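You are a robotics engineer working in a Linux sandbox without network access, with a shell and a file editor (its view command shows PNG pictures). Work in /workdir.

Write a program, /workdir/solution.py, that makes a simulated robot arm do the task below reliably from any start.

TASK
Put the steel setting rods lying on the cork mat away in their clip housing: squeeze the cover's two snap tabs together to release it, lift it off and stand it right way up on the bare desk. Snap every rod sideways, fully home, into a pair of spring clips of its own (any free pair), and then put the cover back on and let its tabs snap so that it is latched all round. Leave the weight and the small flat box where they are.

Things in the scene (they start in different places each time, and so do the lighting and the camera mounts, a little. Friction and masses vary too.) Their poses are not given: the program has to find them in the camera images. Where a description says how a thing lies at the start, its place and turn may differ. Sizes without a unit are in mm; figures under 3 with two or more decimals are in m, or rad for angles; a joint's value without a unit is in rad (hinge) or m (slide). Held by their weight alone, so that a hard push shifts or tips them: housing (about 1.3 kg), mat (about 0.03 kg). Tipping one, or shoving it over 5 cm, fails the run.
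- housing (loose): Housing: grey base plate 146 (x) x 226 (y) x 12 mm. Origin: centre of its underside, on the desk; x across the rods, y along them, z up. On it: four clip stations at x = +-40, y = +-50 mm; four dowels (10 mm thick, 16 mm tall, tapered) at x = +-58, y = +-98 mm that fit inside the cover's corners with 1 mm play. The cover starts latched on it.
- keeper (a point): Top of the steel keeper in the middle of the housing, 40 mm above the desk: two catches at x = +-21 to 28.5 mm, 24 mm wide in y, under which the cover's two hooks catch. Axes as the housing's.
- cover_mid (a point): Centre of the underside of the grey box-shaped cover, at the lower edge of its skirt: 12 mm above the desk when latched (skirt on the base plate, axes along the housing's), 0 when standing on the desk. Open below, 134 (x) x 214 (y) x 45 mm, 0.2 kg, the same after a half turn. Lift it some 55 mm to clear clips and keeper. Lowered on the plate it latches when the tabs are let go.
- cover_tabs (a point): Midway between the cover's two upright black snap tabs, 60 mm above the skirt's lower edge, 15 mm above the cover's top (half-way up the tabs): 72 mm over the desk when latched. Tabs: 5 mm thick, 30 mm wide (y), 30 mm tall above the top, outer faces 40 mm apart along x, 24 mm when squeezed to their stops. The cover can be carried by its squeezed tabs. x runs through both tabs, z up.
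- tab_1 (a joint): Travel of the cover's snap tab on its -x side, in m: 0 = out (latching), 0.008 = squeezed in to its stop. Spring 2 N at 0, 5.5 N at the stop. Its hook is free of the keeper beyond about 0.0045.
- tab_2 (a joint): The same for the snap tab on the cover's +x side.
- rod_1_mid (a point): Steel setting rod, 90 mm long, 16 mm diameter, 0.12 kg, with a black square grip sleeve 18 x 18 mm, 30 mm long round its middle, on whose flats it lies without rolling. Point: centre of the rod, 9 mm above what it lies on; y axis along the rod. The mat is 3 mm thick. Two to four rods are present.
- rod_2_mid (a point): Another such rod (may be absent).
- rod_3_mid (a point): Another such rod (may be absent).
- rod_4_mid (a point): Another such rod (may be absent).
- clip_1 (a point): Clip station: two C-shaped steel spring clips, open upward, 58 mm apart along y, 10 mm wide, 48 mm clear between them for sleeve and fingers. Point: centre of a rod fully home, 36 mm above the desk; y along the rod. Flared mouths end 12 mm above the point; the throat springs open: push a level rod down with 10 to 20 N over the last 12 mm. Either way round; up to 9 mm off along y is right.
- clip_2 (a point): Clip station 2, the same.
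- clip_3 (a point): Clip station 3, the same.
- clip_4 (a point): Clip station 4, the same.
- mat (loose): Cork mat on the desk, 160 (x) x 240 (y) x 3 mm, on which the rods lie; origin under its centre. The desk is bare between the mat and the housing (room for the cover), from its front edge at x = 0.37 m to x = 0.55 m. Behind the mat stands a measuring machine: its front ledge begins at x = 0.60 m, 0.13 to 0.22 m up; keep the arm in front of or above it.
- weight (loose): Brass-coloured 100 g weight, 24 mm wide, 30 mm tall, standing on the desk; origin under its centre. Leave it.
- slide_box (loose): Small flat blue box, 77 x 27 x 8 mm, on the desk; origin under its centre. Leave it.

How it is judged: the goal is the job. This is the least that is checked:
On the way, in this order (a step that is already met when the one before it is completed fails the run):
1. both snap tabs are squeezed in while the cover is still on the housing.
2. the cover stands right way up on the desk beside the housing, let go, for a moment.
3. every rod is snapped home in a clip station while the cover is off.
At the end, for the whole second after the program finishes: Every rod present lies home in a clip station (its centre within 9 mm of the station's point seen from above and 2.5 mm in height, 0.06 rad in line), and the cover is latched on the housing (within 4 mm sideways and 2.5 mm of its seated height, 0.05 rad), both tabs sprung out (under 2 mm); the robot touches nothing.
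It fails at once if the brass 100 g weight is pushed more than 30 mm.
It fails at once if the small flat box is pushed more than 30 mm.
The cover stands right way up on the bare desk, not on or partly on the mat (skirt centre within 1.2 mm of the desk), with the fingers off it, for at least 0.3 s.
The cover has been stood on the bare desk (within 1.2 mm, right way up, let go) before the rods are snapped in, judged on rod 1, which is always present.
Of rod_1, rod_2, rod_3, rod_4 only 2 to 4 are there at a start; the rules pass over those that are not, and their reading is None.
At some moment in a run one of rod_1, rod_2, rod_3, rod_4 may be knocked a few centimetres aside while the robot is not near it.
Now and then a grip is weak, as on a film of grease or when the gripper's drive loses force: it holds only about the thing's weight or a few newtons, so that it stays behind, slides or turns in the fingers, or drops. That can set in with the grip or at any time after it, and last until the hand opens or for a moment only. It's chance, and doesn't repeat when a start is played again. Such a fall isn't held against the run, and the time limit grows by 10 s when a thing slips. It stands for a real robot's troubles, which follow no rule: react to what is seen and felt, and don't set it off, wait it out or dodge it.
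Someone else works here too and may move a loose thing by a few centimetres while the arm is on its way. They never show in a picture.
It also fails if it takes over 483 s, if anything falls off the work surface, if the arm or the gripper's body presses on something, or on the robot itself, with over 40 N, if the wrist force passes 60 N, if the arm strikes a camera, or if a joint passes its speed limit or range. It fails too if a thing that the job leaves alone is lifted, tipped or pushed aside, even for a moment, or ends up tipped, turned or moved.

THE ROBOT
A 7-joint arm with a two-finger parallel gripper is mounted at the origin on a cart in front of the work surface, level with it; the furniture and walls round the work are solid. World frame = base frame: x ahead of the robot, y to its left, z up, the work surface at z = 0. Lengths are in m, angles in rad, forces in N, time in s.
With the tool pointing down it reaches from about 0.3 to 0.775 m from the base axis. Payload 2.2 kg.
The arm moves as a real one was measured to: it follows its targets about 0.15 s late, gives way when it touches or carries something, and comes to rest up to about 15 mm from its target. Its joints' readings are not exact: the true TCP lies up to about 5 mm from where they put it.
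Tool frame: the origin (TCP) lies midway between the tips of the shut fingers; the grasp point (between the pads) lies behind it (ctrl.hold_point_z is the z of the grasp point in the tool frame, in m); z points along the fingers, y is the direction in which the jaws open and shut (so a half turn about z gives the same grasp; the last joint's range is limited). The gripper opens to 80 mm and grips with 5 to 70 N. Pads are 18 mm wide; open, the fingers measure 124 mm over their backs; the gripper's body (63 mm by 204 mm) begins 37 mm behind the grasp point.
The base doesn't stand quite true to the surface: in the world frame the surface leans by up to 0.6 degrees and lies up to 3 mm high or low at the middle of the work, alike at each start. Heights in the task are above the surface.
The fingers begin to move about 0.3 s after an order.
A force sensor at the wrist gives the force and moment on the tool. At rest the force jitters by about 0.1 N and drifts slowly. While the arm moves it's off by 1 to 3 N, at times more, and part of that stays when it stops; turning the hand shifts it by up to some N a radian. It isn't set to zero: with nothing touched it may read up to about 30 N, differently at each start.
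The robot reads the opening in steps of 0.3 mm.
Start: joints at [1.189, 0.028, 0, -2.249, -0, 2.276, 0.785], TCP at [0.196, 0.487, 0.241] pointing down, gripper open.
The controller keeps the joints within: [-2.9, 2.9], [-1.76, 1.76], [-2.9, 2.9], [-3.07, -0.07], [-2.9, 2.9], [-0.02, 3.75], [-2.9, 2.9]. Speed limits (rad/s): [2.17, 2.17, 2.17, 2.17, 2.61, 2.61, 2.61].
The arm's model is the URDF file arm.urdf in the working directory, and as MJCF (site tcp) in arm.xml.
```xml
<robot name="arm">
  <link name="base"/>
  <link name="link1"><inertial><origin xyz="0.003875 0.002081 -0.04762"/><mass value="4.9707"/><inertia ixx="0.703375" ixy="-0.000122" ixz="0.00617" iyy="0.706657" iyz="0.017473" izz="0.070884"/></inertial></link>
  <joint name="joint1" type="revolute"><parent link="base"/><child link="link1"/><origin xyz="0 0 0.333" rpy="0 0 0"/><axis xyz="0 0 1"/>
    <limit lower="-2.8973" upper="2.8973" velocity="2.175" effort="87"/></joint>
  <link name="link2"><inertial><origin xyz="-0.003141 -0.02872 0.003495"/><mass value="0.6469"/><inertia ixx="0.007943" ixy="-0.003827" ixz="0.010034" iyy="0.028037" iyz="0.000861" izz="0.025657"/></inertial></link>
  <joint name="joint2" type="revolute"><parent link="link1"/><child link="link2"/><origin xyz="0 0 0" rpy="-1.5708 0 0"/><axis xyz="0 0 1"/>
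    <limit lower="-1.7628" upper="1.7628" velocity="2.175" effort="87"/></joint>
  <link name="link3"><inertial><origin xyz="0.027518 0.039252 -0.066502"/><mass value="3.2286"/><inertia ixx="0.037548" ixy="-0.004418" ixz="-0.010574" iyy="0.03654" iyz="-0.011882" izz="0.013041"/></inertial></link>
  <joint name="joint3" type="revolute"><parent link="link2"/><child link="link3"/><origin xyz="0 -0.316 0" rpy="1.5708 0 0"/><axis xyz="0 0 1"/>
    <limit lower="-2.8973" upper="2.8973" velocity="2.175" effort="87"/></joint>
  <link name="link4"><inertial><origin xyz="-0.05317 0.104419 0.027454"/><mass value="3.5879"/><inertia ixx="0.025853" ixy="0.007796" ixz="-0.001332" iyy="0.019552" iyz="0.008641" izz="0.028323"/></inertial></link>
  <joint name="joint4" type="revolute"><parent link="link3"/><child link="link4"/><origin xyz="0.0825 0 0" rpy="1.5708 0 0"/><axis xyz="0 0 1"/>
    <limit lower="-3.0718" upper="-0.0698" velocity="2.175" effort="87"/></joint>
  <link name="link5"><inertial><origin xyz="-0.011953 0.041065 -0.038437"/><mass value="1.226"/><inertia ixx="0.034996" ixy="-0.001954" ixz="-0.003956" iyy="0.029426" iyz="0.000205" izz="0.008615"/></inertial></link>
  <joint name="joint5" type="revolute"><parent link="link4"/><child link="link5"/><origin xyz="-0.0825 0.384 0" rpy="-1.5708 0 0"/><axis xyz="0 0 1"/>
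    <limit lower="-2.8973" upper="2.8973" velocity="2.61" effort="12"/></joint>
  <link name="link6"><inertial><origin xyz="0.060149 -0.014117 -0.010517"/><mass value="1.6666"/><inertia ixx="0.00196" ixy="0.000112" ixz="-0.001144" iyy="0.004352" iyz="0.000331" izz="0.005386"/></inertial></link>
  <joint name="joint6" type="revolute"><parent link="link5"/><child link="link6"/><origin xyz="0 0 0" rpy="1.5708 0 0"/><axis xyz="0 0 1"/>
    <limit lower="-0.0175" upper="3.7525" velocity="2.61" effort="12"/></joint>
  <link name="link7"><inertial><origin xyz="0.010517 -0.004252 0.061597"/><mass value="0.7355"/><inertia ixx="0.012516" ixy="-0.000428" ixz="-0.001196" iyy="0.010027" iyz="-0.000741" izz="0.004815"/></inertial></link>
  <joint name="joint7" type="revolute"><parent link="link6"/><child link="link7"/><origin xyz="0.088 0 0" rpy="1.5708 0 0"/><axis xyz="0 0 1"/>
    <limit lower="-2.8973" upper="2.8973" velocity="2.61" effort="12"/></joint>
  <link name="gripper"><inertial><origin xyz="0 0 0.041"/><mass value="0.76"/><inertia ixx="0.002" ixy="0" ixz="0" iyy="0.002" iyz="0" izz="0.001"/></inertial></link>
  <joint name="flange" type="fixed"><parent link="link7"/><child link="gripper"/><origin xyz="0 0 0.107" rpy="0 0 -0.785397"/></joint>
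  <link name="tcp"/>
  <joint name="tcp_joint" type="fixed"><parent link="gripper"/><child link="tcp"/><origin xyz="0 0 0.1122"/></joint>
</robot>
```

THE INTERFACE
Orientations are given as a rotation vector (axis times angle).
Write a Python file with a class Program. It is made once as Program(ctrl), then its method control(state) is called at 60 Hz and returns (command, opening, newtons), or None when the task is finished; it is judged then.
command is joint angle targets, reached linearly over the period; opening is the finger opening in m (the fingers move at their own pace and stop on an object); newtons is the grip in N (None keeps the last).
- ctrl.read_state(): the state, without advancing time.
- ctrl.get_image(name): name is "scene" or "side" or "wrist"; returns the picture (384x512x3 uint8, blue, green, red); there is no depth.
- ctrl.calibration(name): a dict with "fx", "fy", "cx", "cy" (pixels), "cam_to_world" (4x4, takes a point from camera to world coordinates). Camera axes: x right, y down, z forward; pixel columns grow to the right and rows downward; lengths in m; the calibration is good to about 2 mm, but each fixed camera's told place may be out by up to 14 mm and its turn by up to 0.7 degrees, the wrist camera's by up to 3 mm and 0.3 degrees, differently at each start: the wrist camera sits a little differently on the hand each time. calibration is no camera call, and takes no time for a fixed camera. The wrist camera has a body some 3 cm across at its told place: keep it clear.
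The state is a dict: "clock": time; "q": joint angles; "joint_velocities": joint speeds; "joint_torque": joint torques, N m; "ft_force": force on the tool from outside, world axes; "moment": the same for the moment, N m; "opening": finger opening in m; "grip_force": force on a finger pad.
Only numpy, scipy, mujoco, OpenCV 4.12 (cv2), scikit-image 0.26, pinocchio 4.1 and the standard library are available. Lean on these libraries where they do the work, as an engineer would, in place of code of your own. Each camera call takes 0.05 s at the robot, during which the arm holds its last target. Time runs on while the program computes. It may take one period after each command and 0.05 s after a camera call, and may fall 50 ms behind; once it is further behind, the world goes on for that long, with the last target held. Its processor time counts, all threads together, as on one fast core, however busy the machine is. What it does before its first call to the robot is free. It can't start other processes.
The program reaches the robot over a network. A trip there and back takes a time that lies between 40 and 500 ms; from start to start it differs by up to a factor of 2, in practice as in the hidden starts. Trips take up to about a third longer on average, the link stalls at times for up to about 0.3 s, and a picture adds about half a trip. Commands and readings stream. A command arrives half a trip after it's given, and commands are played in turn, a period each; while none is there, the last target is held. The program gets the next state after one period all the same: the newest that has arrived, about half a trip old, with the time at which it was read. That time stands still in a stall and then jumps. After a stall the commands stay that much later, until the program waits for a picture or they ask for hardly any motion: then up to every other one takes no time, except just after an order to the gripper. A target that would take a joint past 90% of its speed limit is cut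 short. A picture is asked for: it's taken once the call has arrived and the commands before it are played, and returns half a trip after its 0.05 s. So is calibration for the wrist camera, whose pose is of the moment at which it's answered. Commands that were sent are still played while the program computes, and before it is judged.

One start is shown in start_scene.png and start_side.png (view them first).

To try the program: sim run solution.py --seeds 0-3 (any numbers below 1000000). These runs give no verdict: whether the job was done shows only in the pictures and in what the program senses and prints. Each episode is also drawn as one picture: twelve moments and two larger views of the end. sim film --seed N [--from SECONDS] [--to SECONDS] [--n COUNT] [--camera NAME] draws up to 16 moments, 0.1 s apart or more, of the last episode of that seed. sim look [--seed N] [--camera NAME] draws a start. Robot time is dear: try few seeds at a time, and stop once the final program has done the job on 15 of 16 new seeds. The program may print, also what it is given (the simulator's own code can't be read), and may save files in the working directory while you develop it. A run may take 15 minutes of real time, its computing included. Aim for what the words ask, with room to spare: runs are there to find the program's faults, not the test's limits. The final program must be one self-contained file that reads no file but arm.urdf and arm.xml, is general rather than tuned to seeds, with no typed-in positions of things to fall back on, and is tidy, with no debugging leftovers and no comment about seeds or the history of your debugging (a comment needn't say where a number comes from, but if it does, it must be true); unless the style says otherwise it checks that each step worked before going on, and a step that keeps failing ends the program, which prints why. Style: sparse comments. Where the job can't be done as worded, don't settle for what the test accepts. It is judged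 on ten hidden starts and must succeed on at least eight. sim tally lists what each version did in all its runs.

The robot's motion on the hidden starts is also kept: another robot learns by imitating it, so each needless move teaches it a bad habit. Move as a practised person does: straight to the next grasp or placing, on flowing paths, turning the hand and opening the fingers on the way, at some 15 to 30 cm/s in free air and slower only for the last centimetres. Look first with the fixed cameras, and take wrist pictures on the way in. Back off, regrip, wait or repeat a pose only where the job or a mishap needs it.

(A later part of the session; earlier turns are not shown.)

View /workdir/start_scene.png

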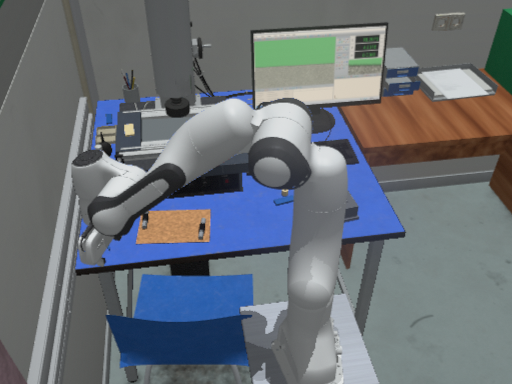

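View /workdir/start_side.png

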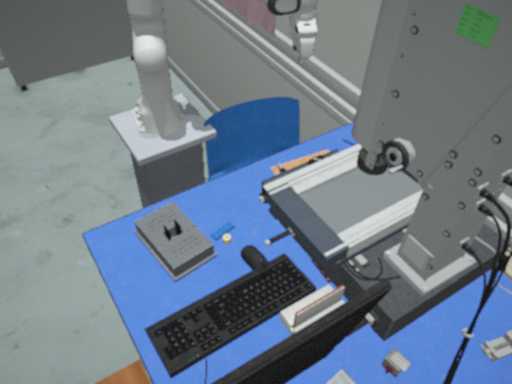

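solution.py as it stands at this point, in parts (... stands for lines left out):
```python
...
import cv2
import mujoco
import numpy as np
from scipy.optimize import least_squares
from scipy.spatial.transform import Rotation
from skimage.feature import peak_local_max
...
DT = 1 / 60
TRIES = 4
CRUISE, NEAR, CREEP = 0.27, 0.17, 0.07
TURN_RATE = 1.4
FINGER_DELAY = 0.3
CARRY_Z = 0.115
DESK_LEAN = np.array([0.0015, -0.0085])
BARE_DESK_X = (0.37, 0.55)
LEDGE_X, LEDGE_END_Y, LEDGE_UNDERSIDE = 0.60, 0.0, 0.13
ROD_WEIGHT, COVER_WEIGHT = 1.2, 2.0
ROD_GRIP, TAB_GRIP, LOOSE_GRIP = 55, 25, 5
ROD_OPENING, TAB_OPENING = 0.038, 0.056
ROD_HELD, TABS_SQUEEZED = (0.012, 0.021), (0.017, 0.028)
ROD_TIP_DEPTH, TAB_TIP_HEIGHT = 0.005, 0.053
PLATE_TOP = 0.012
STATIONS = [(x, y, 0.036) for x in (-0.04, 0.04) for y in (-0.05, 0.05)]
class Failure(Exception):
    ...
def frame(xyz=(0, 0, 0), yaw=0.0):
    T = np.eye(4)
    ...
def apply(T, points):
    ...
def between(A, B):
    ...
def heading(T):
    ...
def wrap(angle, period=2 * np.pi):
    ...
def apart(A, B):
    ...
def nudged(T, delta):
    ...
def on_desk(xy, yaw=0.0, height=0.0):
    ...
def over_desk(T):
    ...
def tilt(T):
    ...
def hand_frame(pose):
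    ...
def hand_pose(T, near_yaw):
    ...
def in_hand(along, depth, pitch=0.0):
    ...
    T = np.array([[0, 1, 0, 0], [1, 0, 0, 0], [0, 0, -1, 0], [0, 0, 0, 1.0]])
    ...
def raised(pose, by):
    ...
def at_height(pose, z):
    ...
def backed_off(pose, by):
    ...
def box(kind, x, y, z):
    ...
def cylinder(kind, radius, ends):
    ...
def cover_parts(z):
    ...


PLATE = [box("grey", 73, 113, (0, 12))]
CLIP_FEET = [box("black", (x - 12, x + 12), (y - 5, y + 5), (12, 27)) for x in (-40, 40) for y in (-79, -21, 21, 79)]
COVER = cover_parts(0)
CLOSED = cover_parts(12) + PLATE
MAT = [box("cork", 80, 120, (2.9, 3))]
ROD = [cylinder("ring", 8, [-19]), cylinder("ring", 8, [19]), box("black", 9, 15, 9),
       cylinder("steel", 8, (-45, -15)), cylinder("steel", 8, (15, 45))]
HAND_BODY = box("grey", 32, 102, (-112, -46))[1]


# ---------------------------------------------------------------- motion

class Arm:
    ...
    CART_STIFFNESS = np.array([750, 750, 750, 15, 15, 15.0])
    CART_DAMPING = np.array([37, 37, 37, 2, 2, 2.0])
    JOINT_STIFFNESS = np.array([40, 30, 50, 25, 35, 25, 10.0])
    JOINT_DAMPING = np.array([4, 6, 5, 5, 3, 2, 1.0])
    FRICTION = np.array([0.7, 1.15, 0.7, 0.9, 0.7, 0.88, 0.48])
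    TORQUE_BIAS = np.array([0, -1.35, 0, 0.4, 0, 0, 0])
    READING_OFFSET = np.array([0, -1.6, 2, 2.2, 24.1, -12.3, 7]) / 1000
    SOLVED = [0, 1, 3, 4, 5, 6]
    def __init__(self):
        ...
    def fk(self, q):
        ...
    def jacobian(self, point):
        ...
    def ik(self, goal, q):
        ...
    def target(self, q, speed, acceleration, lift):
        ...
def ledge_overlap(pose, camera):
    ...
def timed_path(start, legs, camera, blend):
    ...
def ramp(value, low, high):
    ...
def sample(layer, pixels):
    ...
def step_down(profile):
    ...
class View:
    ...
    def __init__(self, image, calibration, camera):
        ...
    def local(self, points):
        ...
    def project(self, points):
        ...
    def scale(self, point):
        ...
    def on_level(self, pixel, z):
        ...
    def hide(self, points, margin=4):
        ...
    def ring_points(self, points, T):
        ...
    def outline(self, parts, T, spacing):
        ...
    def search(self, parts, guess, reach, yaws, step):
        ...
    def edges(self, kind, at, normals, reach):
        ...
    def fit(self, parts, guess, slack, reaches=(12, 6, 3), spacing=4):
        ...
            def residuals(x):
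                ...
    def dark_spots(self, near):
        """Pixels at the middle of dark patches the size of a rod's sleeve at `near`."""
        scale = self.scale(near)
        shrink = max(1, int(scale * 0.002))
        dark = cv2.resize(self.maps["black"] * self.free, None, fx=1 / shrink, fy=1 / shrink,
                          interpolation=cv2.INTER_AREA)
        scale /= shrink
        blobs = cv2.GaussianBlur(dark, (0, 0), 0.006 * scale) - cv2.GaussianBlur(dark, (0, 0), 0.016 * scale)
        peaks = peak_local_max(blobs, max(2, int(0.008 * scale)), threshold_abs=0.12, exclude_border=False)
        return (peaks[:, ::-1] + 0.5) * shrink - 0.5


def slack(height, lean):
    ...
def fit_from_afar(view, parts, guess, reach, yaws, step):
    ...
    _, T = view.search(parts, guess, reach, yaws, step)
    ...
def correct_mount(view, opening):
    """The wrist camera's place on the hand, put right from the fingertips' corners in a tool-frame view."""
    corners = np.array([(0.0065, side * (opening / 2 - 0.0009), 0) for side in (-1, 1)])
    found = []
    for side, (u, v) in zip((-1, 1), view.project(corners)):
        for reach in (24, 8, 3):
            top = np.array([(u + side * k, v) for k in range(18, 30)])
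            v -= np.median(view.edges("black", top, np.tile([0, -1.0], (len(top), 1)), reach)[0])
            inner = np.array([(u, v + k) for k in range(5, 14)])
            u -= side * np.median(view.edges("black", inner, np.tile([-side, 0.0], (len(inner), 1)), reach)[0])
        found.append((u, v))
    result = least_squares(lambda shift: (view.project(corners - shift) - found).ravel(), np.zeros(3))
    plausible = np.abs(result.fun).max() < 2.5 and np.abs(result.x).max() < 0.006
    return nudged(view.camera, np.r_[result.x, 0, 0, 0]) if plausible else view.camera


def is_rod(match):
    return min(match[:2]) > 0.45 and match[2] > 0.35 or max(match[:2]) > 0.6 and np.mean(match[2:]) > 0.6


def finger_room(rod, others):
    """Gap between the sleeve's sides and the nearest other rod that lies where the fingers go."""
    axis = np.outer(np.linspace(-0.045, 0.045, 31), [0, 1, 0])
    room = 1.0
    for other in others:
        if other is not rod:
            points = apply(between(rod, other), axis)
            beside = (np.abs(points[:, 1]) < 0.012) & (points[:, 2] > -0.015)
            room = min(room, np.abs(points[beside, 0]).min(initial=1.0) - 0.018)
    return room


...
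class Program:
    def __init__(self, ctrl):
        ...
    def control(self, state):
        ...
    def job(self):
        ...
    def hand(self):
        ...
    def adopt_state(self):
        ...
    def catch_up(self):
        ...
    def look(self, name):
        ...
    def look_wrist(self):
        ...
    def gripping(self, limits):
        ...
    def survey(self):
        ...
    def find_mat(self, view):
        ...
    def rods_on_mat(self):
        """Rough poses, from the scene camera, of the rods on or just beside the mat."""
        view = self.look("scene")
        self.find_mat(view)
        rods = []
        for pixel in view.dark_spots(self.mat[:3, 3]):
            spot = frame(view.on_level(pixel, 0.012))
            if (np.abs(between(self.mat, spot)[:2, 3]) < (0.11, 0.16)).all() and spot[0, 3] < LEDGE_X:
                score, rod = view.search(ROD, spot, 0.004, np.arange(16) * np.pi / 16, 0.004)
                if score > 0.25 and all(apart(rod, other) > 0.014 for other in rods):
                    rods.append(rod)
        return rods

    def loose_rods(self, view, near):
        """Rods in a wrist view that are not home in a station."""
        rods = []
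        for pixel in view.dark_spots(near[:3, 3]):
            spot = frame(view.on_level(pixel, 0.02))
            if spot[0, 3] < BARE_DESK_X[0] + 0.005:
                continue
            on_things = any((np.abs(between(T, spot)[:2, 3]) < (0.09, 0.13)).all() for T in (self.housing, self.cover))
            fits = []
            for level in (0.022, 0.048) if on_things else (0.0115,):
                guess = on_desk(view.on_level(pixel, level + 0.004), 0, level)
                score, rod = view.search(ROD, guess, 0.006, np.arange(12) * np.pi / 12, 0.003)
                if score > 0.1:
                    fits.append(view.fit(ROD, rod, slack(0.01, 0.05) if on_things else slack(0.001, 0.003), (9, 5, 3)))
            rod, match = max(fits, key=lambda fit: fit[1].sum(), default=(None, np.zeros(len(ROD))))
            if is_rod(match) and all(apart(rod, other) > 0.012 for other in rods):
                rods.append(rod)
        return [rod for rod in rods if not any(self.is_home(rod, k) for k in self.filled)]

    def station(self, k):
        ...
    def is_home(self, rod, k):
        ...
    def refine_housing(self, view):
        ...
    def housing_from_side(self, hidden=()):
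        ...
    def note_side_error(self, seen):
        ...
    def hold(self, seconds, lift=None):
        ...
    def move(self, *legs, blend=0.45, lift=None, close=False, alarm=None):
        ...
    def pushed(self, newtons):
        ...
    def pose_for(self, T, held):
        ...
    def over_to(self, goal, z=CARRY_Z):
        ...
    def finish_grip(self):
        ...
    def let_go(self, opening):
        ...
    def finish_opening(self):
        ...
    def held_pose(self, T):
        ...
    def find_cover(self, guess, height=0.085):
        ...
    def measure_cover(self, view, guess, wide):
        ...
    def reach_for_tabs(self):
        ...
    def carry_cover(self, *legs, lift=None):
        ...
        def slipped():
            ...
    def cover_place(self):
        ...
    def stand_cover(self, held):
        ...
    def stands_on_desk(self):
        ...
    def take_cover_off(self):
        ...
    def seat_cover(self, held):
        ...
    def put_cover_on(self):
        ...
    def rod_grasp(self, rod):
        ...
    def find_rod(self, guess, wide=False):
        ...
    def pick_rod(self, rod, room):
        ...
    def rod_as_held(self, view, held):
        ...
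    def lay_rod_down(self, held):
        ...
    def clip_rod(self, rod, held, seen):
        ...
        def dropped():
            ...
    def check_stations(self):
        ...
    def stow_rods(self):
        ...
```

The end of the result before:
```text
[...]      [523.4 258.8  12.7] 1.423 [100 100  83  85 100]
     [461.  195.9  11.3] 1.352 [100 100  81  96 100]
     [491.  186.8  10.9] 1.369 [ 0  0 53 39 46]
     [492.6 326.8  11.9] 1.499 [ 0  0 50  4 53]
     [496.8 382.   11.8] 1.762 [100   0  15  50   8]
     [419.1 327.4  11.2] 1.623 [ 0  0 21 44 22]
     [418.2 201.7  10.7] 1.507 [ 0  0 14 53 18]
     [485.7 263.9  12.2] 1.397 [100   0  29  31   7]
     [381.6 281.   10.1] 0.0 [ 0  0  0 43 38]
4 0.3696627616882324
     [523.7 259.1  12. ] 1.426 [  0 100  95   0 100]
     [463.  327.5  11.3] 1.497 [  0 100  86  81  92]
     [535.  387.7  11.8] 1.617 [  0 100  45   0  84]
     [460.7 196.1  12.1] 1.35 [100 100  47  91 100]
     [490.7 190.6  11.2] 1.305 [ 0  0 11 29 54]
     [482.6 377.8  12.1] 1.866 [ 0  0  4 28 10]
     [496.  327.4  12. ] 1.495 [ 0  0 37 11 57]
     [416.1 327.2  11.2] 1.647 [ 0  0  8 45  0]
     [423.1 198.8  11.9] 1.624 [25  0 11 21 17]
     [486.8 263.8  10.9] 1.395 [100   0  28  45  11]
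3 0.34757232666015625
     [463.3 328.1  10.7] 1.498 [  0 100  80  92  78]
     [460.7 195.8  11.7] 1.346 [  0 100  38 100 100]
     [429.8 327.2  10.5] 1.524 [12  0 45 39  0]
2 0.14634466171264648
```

```bash
cd /workdir; python3 - <<'E'
s=open('solution.py').read()
s=s.replace('''        dark = cv2.resize(self.maps["black"] * self.free, None, fx=1 / shrink, fy=1 / shrink,
                          interpolation=cv2.INTER_AREA)
        scale /= shrink
        blobs = cv2.GaussianBlur(dark, (0, 0), 0.006 * scale) - cv2.GaussianBlur(dark, (0, 0), 0.016 * scale)
        peaks = peak_local_max(blobs, max(2, int(0.008 * scale)), threshold_abs=0.12, exclude_border=False)
''','''        tone, free = (cv2.resize(layer, None, fx=1 / shrink, fy=1 / shrink, interpolation=cv2.INTER_AREA)
                      for layer in (self.tone, self.free))
        scale /= shrink
        blobs = free * (cv2.GaussianBlur(tone, (0, 0), 0.016 * scale) - cv2.GaussianBlur(tone, (0, 0), 0.005 * scale))
        peaks = peak_local_max(blobs, max(2, int(0.008 * scale)), threshold_abs=0.25, exclude_border=False)
''')
s=s.replace('''                if score > 0.25 and all(apart(rod, other) > 0.014 for other in rods):''','''                if score > 0.25 and not any(lies_on(rod, other) for other in rods):''')
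s=s.replace('''            if spot[0, 3] < BARE_DESK_X[0] + 0.005:''','''            if spot[0, 3] < BARE_DESK_X[0] + 0.005 or any(lies_on(spot, rod) for rod in rods):''')
s=s.replace('''and all(apart(rod, other) > 0.012 for other in rods):''','''and not any(lies_on(rod, other) for other in rods):''')
s=s.replace('''def finger_room''','''def lies_on(spot, rod):
    return (np.abs(between(rod, spot)[:2, 3]) < (0.012, 0.05)).all()


def finger_room''')
open('solution.py','w').write(s)
E
cat > dev/t4.py <<'E'
import sys,pickle,glob,time;sys.path.insert(0,'dev');sys.path.insert(0,'.')
from solution import *
np.set_printoptions(precision=1,suppress=True,linewidth=200)
ref=[[158.04,311.76,463.03,313.0],[148.07,310.72,454.6,310.73],[160.06,312.81,468.08,312.89],[155.46,307.38,466.46,307.83],[161.09,297.5,465.67,296.95],[158.06,298.84,459.8,297.89]]
for f,r in zip(sorted(glob.glob('d/p0*')),ref):
    i,c=pickle.load(open(f,'rb'))['wrist'];v=View(i,c,np.eye(4))
    for s,u,w in((-1,*r[:2]),(1,*r[2:])):
        at=np.array([(u,w+k) for k in range(6,66,4)]);print(v.edges('black',at,np.tile([-s,0.],(len(at),1)),12)[0])
E
python3 dev/t4.py; python3 dev/t3.py
```

```text
[ 0.   0.2  0.7 -0.7 -1.9  0.   2.   2.6  3.1  2.9  2.   1.9  1.1  0.4 -0.6]
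[-0.9  0.2  6.1  3.3  0.2  0.9  3.5  4.2  4.8  4.2  4.2  3.1  1.8 -0.2 -2.2]
[-0.   0.   0.7 -0.9 -1.9  0.5  2.2  3.1  3.   2.9  3.   2.1  1.4  0.8 -0.6]
[ 5.   0.5 -0.7 -3.4 -3.6  0.3  2.   2.8  2.8  2.8  2.1  1.5  0.2 -1.5 -3.8]
[-1.   0.1 -0.  -0.9 -2.1 -0.9  1.9  2.1  2.1  2.1  2.   1.8  1.   0.4 -0.6]
[-0.7  0.3 -0.  -2.6 -2.1  3.3  3.8  4.3  5.2  4.3  4.   2.9  1.5  0.1 -2.7]
[-0.4  0.4  0.5 -0.5 -2.3 -0.6  1.8  2.6  2.6  2.6  2.6  1.7  1.6  0.6 -0.4]
[-1.5  0.1  0.1 -2.2 -2.1  3.6  3.6  4.5  4.6  4.6  3.8  3.3  1.8  0.3 -2. ]
[-2.1 -1.2 -2.  -3.3 -3.6 -0.7  0.4  0.9  0.9  0.9  0.1 -0.  -1.  -2.  -3.1]
[-0.4  0.   0.6 -1.5 -1.7  2.3  6.7  5.4  5.7  4.7  4.7  3.7  2.4  0.5 -2. ]
[-0.1  0.   0.  -1.  -2.2 -0.4  2.   2.1  2.   2.   2.1  2.1  1.1  0.3 -0.8]
[-1.3  0.3  0.5 -2.   7.   3.3  3.5  3.9  4.8  4.   3.9  2.9  1.6 -0.3 -2.8]
[ 4.1  0.2 -2.4]
[array([527.1, 266. ]), array([527. , 396.8]), array([470. , 333.4]), array([455.8, 209.5])] 0.18137335777282715
[ 2.   2.1 -0.3]
[array([509.7, 328.8]), array([505.9, 206.2]), array([567.8, 395.6]), array([455.5, 318.7]), array([451.5, 206.7])] 0.14416861534118652
[ 1.4 -1.3  1.2]
[array([515.8, 252.2]), array([527.3, 378.4]), array([449.6, 191.3]), array([458. , 317.8])] 0.14876008033752441
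[-0.5 -0.4  1.7]
[array([484.3, 215.6]), array([477.8, 347.8]), array([545.5, 409.2]), array([538.1, 282.7]), array([425.2, 350.4])] 0.18671011924743652
[-2.4 -1.  -0.6]
[array([545.3, 251. ]), array([548.4, 384.6]), array([484.4, 263.1])] 0.11591744422912598
[-0.6 -0.3 -1.9]
[array([509.6, 261. ]), array([453.3, 325.3]), array([502.6, 384.8]), array([452.8, 377.4])] 0.15252304077148438
     [496.2 196.3  11.7] 1.562 [100 100  51 100 100]
     [559.  391.2  12.5] 1.544 [ 0 87 62  0 88]
     [501.6 320.8  12.9] 1.726 [100  87  79 100  92]
     [511.5 394.8  12.2] 1.461 [ 0  0  2 28 34]
2 0.15261387825012207
     [534.  251.9  11.3] 1.388 [100 100  81 100  96]
     [534.9 384.   11.8] 1.543 [ 87 100  45 100 100]
     [465.3 192.7  10.8] 1.519 [100 100  45 100  77]
     [474.9 320.   11.6] 1.568 [100 100  85 100  90]
     [368.9 198.9  10.6] -0.005 [ 0  0  9 93 81]
4 0.16341185569763184
     [534.8 386.4  12.2] 1.598 [100  87  64 100  83]
     [463.  327.   11.7] 1.495 [100 100  84 100  85]
     [461.  195.9  11.3] 1.352 [100 100  81  96 100]
     [523.4 258.8  12.6] 1.423 [100 100  83  85 100]
     [381.6 281.1  10.8] 0.001 [ 0  0  0 43 38]
4 0.1288297176361084
     [523.7 259.1  12. ] 1.426 [  0 100  95   0 100]
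     [463.  327.5  11.3] 1.497 [  0 100  86  81  92]
     [460.7 196.   11.9] 1.35 [ 12 100  52  85 100]
     [535.  387.7  11.8] 1.617 [  0 100  50   0  84]
3 0.09838032722473145
     [463.3 328.1  10.8] 1.498 [  0 100  77  92  80]
     [460.7 195.8  11.7] 1.346 [  0 100  38 100 100]
2 0.05241274833679199
```

```bash
cd /workdir; python3 - <<'E'
s=open('solution.py').read()
s=s.replace('''    corners = np.array([(0.0065, side * (opening / 2 - 0.0009), 0) for side in (-1, 1)])
''','''    corners = np.array([(0.0065, 0.0015 - opening / 2, 0), (0.0065, opening / 2 - 0.002, 0)])
''').replace("for k in range(5, 14)]","for k in range(34, 47)]").replace("put right from the fingertips' corners in a tool-frame view","put right from where the fingertips show in a tool-frame view")
s=s.replace('''                if score > 0.25 and not any(lies_on(rod, other) for other in rods):''','''                tones = sample(view.tone, view.project(apply(rod, np.outer((0, -0.031, 0.031), (0, 1, 0))))[None])[0]
                if score > 0.2 and tones[1:].min() - tones[0] > 0.3 and not any(lies_on(rod, r) for r in rods):''')
open('solution.py','w').write(s)
E
cat > dev/viz.py <<'E'
import cv2,numpy as np
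def draw(v,items,s=2,g=.7):
    im=cv2.resize((255*(v.image/255)**g).astype('u1'),None,fx=s,fy=s,interpolation=cv2.INTER_CUBIC)
    m=cv2.resize(v.free,None,fx=s,fy=s)<.5;im[m]=im[m]*[.8,.8,1]
    for parts,T in items:
        for i,p,n in v.outline(parts,T,4):
            for u in v.project(p@T[:3,:3].T+T[:3,3]):
                if abs(u).max()<2000: cv2.circle(im,tuple(np.round((u+.5)*s-.5).astype(int)),1,{'black':(0,0,255),'ring':(0,255,255)}.get(parts[i][0],(0,255,0)),-1)
    return im
E
cat >> dev/t3.py <<'E'
from viz import *
n,i,c,st=W[-2];v=View(i,c,A.fk(st['q'])@X);v.free[305:]=0
cv2.imwrite('m1.png',draw(v,[(ROD,r) for r in P.loose_rods(v,frame((.5,.3,.01)))],3.5)[200:1200])
E
python3 dev/t3.py | head -12
```

View /workdir/m1.png

```text
[ 2.4 -0.7  0.1]
[array([527.1, 266. ]), array([527. , 396.8]), array([470. , 333.4]), array([455.8, 209.5])] 0.1613447666168213
[1.2 1.6 0.8]
[array([509.7, 328.8]), array([505.9, 206.2]), array([567.8, 395.6]), array([451.5, 206.7])] 0.1535172462463379
[ 1.5 -1.3  1.3]
[array([515.8, 252.2]), array([527.3, 378.4]), array([449.6, 191.3]), array([458. , 317.8])] 0.13649702072143555
[-0.2 -0.4  1.5]
[array([484.3, 215.6]), array([477.8, 347.8]), array([545.5, 409.2]), array([538.1, 282.7]), array([425.2, 350.4])] 0.17995977401733398
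[-2. -1. -1.]
[array([545.3, 251. ]), array([548.4, 384.6]), array([484.4, 263.1])] 0.12152814865112305
[-0.7 -0.3 -1.8]
[array([509.6, 261. ]), array([453.3, 325.3]), array([502.6, 384.8]), array([452.8, 377.4])] 0.15322613716125488
```

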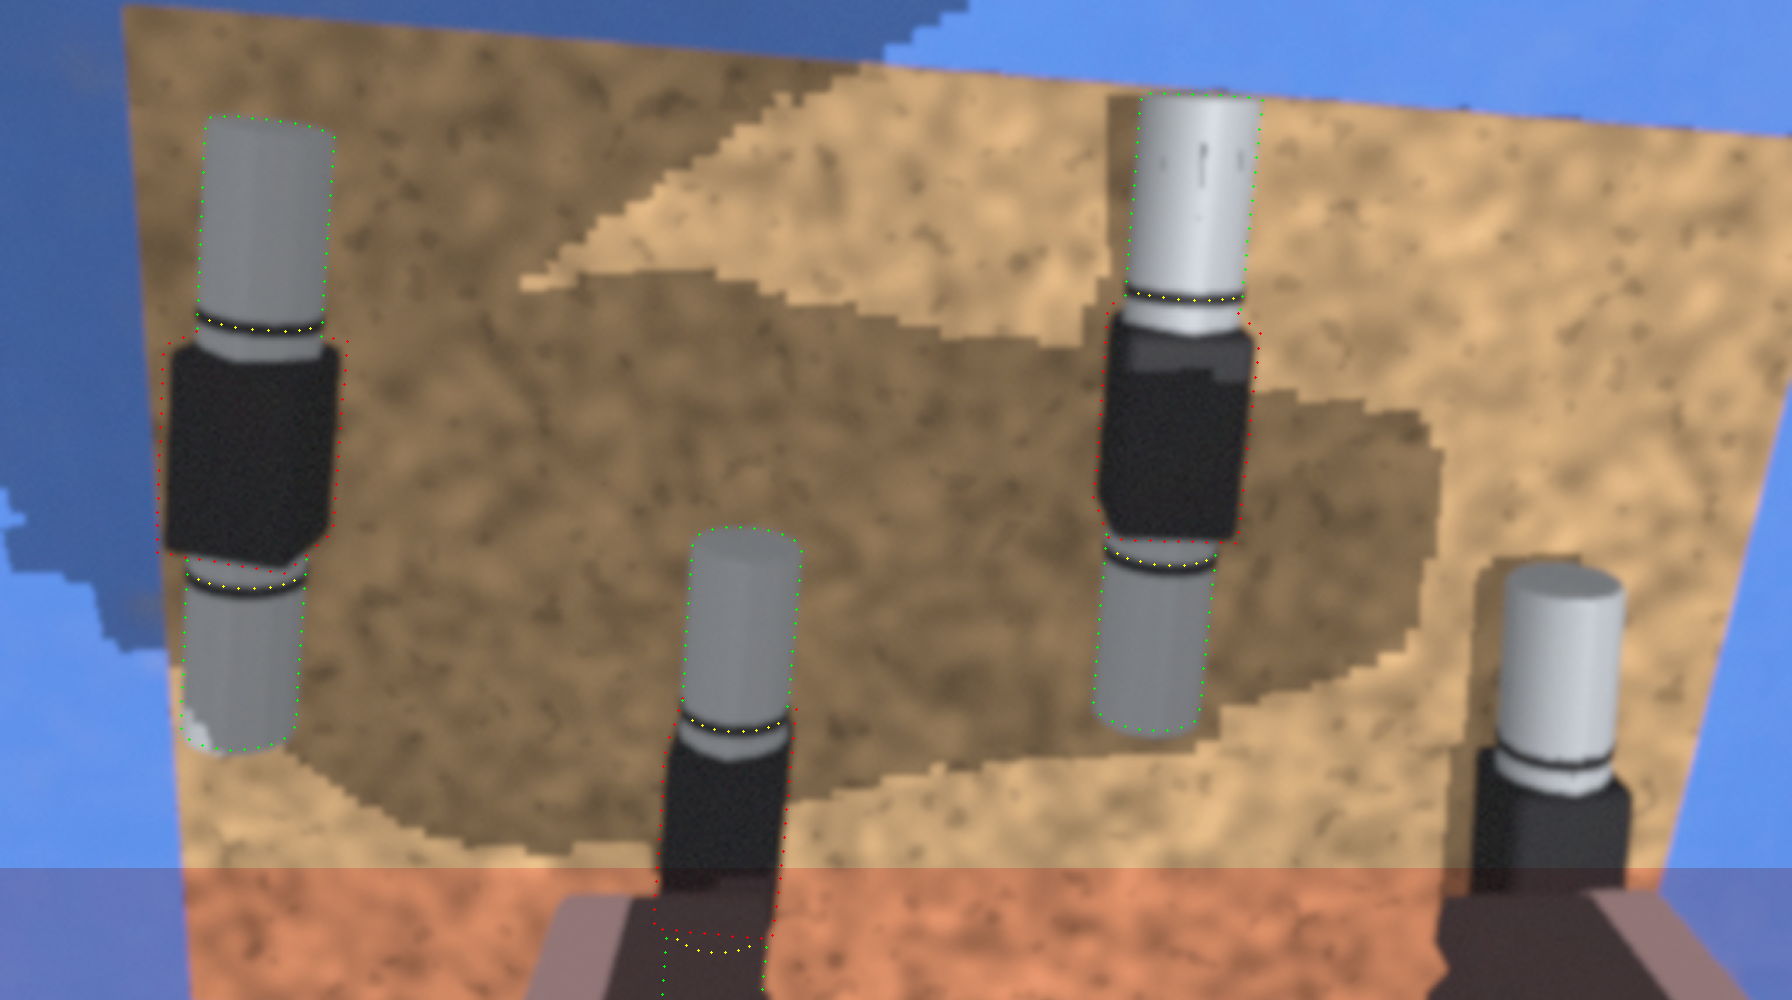

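```bash
cd /workdir; python3 - <<'E'
s=open('solution.py').read()
s=s.replace('''cylinder("ring", 8, [-19]), cylinder("ring", 8, [19]), box("black", 9, 15, 9),''','''cylinder("ring", 8.2, [-19.2]), cylinder("ring", 8.2, [19.2]), box("black", 8.6, 14.8, 8.6),''')
s=s.replace("< (0.012, 0.05)).all()","< (0.013, 0.08)).all()")
open('solution.py','w').write(s)
E
python3 dev/t3.py | head -32; sim run dev/run.py --seeds 0-1
```

```text
[ 2.4 -0.7  0.1]
[array([527.1, 266. ]), array([527. , 396.8]), array([470. , 333.4]), array([455.8, 209.5])] 0.18900799751281738
[1.2 1.6 0.8]
[array([509.7, 328.8]), array([505.9, 206.2]), array([567.8, 395.6])] 0.16474652290344238
[ 1.5 -1.3  1.3]
[array([515.8, 252.2]), array([527.3, 378.4]), array([449.6, 191.3]), array([458. , 317.8])] 0.10903501510620117
[-0.2 -0.4  1.5]
[array([484.3, 215.6]), array([477.8, 347.8]), array([545.5, 409.2]), array([538.1, 278.7])] 0.18083596229553223
[-2. -1. -1.]
[array([545.3, 251. ]), array([548.4, 384.6])] 0.1303548812866211
[-0.7 -0.3 -1.8]
[array([509.6, 261. ]), array([453.3, 325.3]), array([502.6, 384.8])] 0.14744234085083008
     [496.2 196.4  11.7] 1.563 [100 100  91 100 100]
     [558.9 390.8  12.6] 1.533 [ 0 87 94  0 88]
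     [501.6 320.7  12.8] 1.725 [100  87  78 100  92]
3 0.09029746055603027
     [533.8 251.9  11.4] 1.394 [100  87  96 100  96]
     [534.9 384.1  11.7] 1.544 [ 87  87  84 100 100]
     [465.3 192.8  10.5] 1.518 [100 100  91 100  83]
     [474.8 320.   11.8] 1.567 [100 100  96 100  90]
     [369.  203.2  10.5] -0.005 [ 0  0  9 75 81]
4 0.1869518756866455
     [534.7 386.3  12.3] 1.597 [87 87 93 95 84]
     [463.  327.   11.9] 1.495 [100 100  93 100  86]
     [461.  196.   11.3] 1.352 [100 100  96  96 100]
     [523.4 258.9  12.6] 1.424 [100 100  96  82 100]
     [381.6 275.1  10.7] 0.001 [ 0  0  0 41 41]
4 0.17470216751098633
     [523.4 259.2  12.7] 1.429 [  0 100  95   0 100]
     [462.8 327.2  12.8] 1.497 [100 100  92 100  92]
     [460.7 196.3  12.5] 1.35 [100 100  93  94 100]
     [535.1 387.1  11.9] 1.601 [  0 100  88   0  88]
seed 0: ran (93.62 s, 1.76 s of it while the program computed)
  peaks (forces smoothed over 0.04 s; joint_speed as a share of its limit): {'wrist_N': 18.35, 'joint_speed': 0.65}; upsets: ['rod_1 knocked at 52.8 s']
  printed:
    /workdir/d/r_1845477
    Done: 4 rods clipped in, cover latched.
seed 1: ran (130.47 s, 1.9 s of it while the program computed)
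  peaks (forces smoothed over 0.04 s; joint_speed as a share of its limit): {'wrist_N': 18.55, 'joint_speed': 0.49}; upsets: ['rod_3 knocked at 106.6 s']
  printed:
    /workdir/d/r_1866549
    Done: 3 rods clipped in, cover latched.
seed 0 drawn, picture: /workdir/pics/film_11_0.png
seed 1 drawn, picture: /workdir/pics/film_11_1.png
2 run
```

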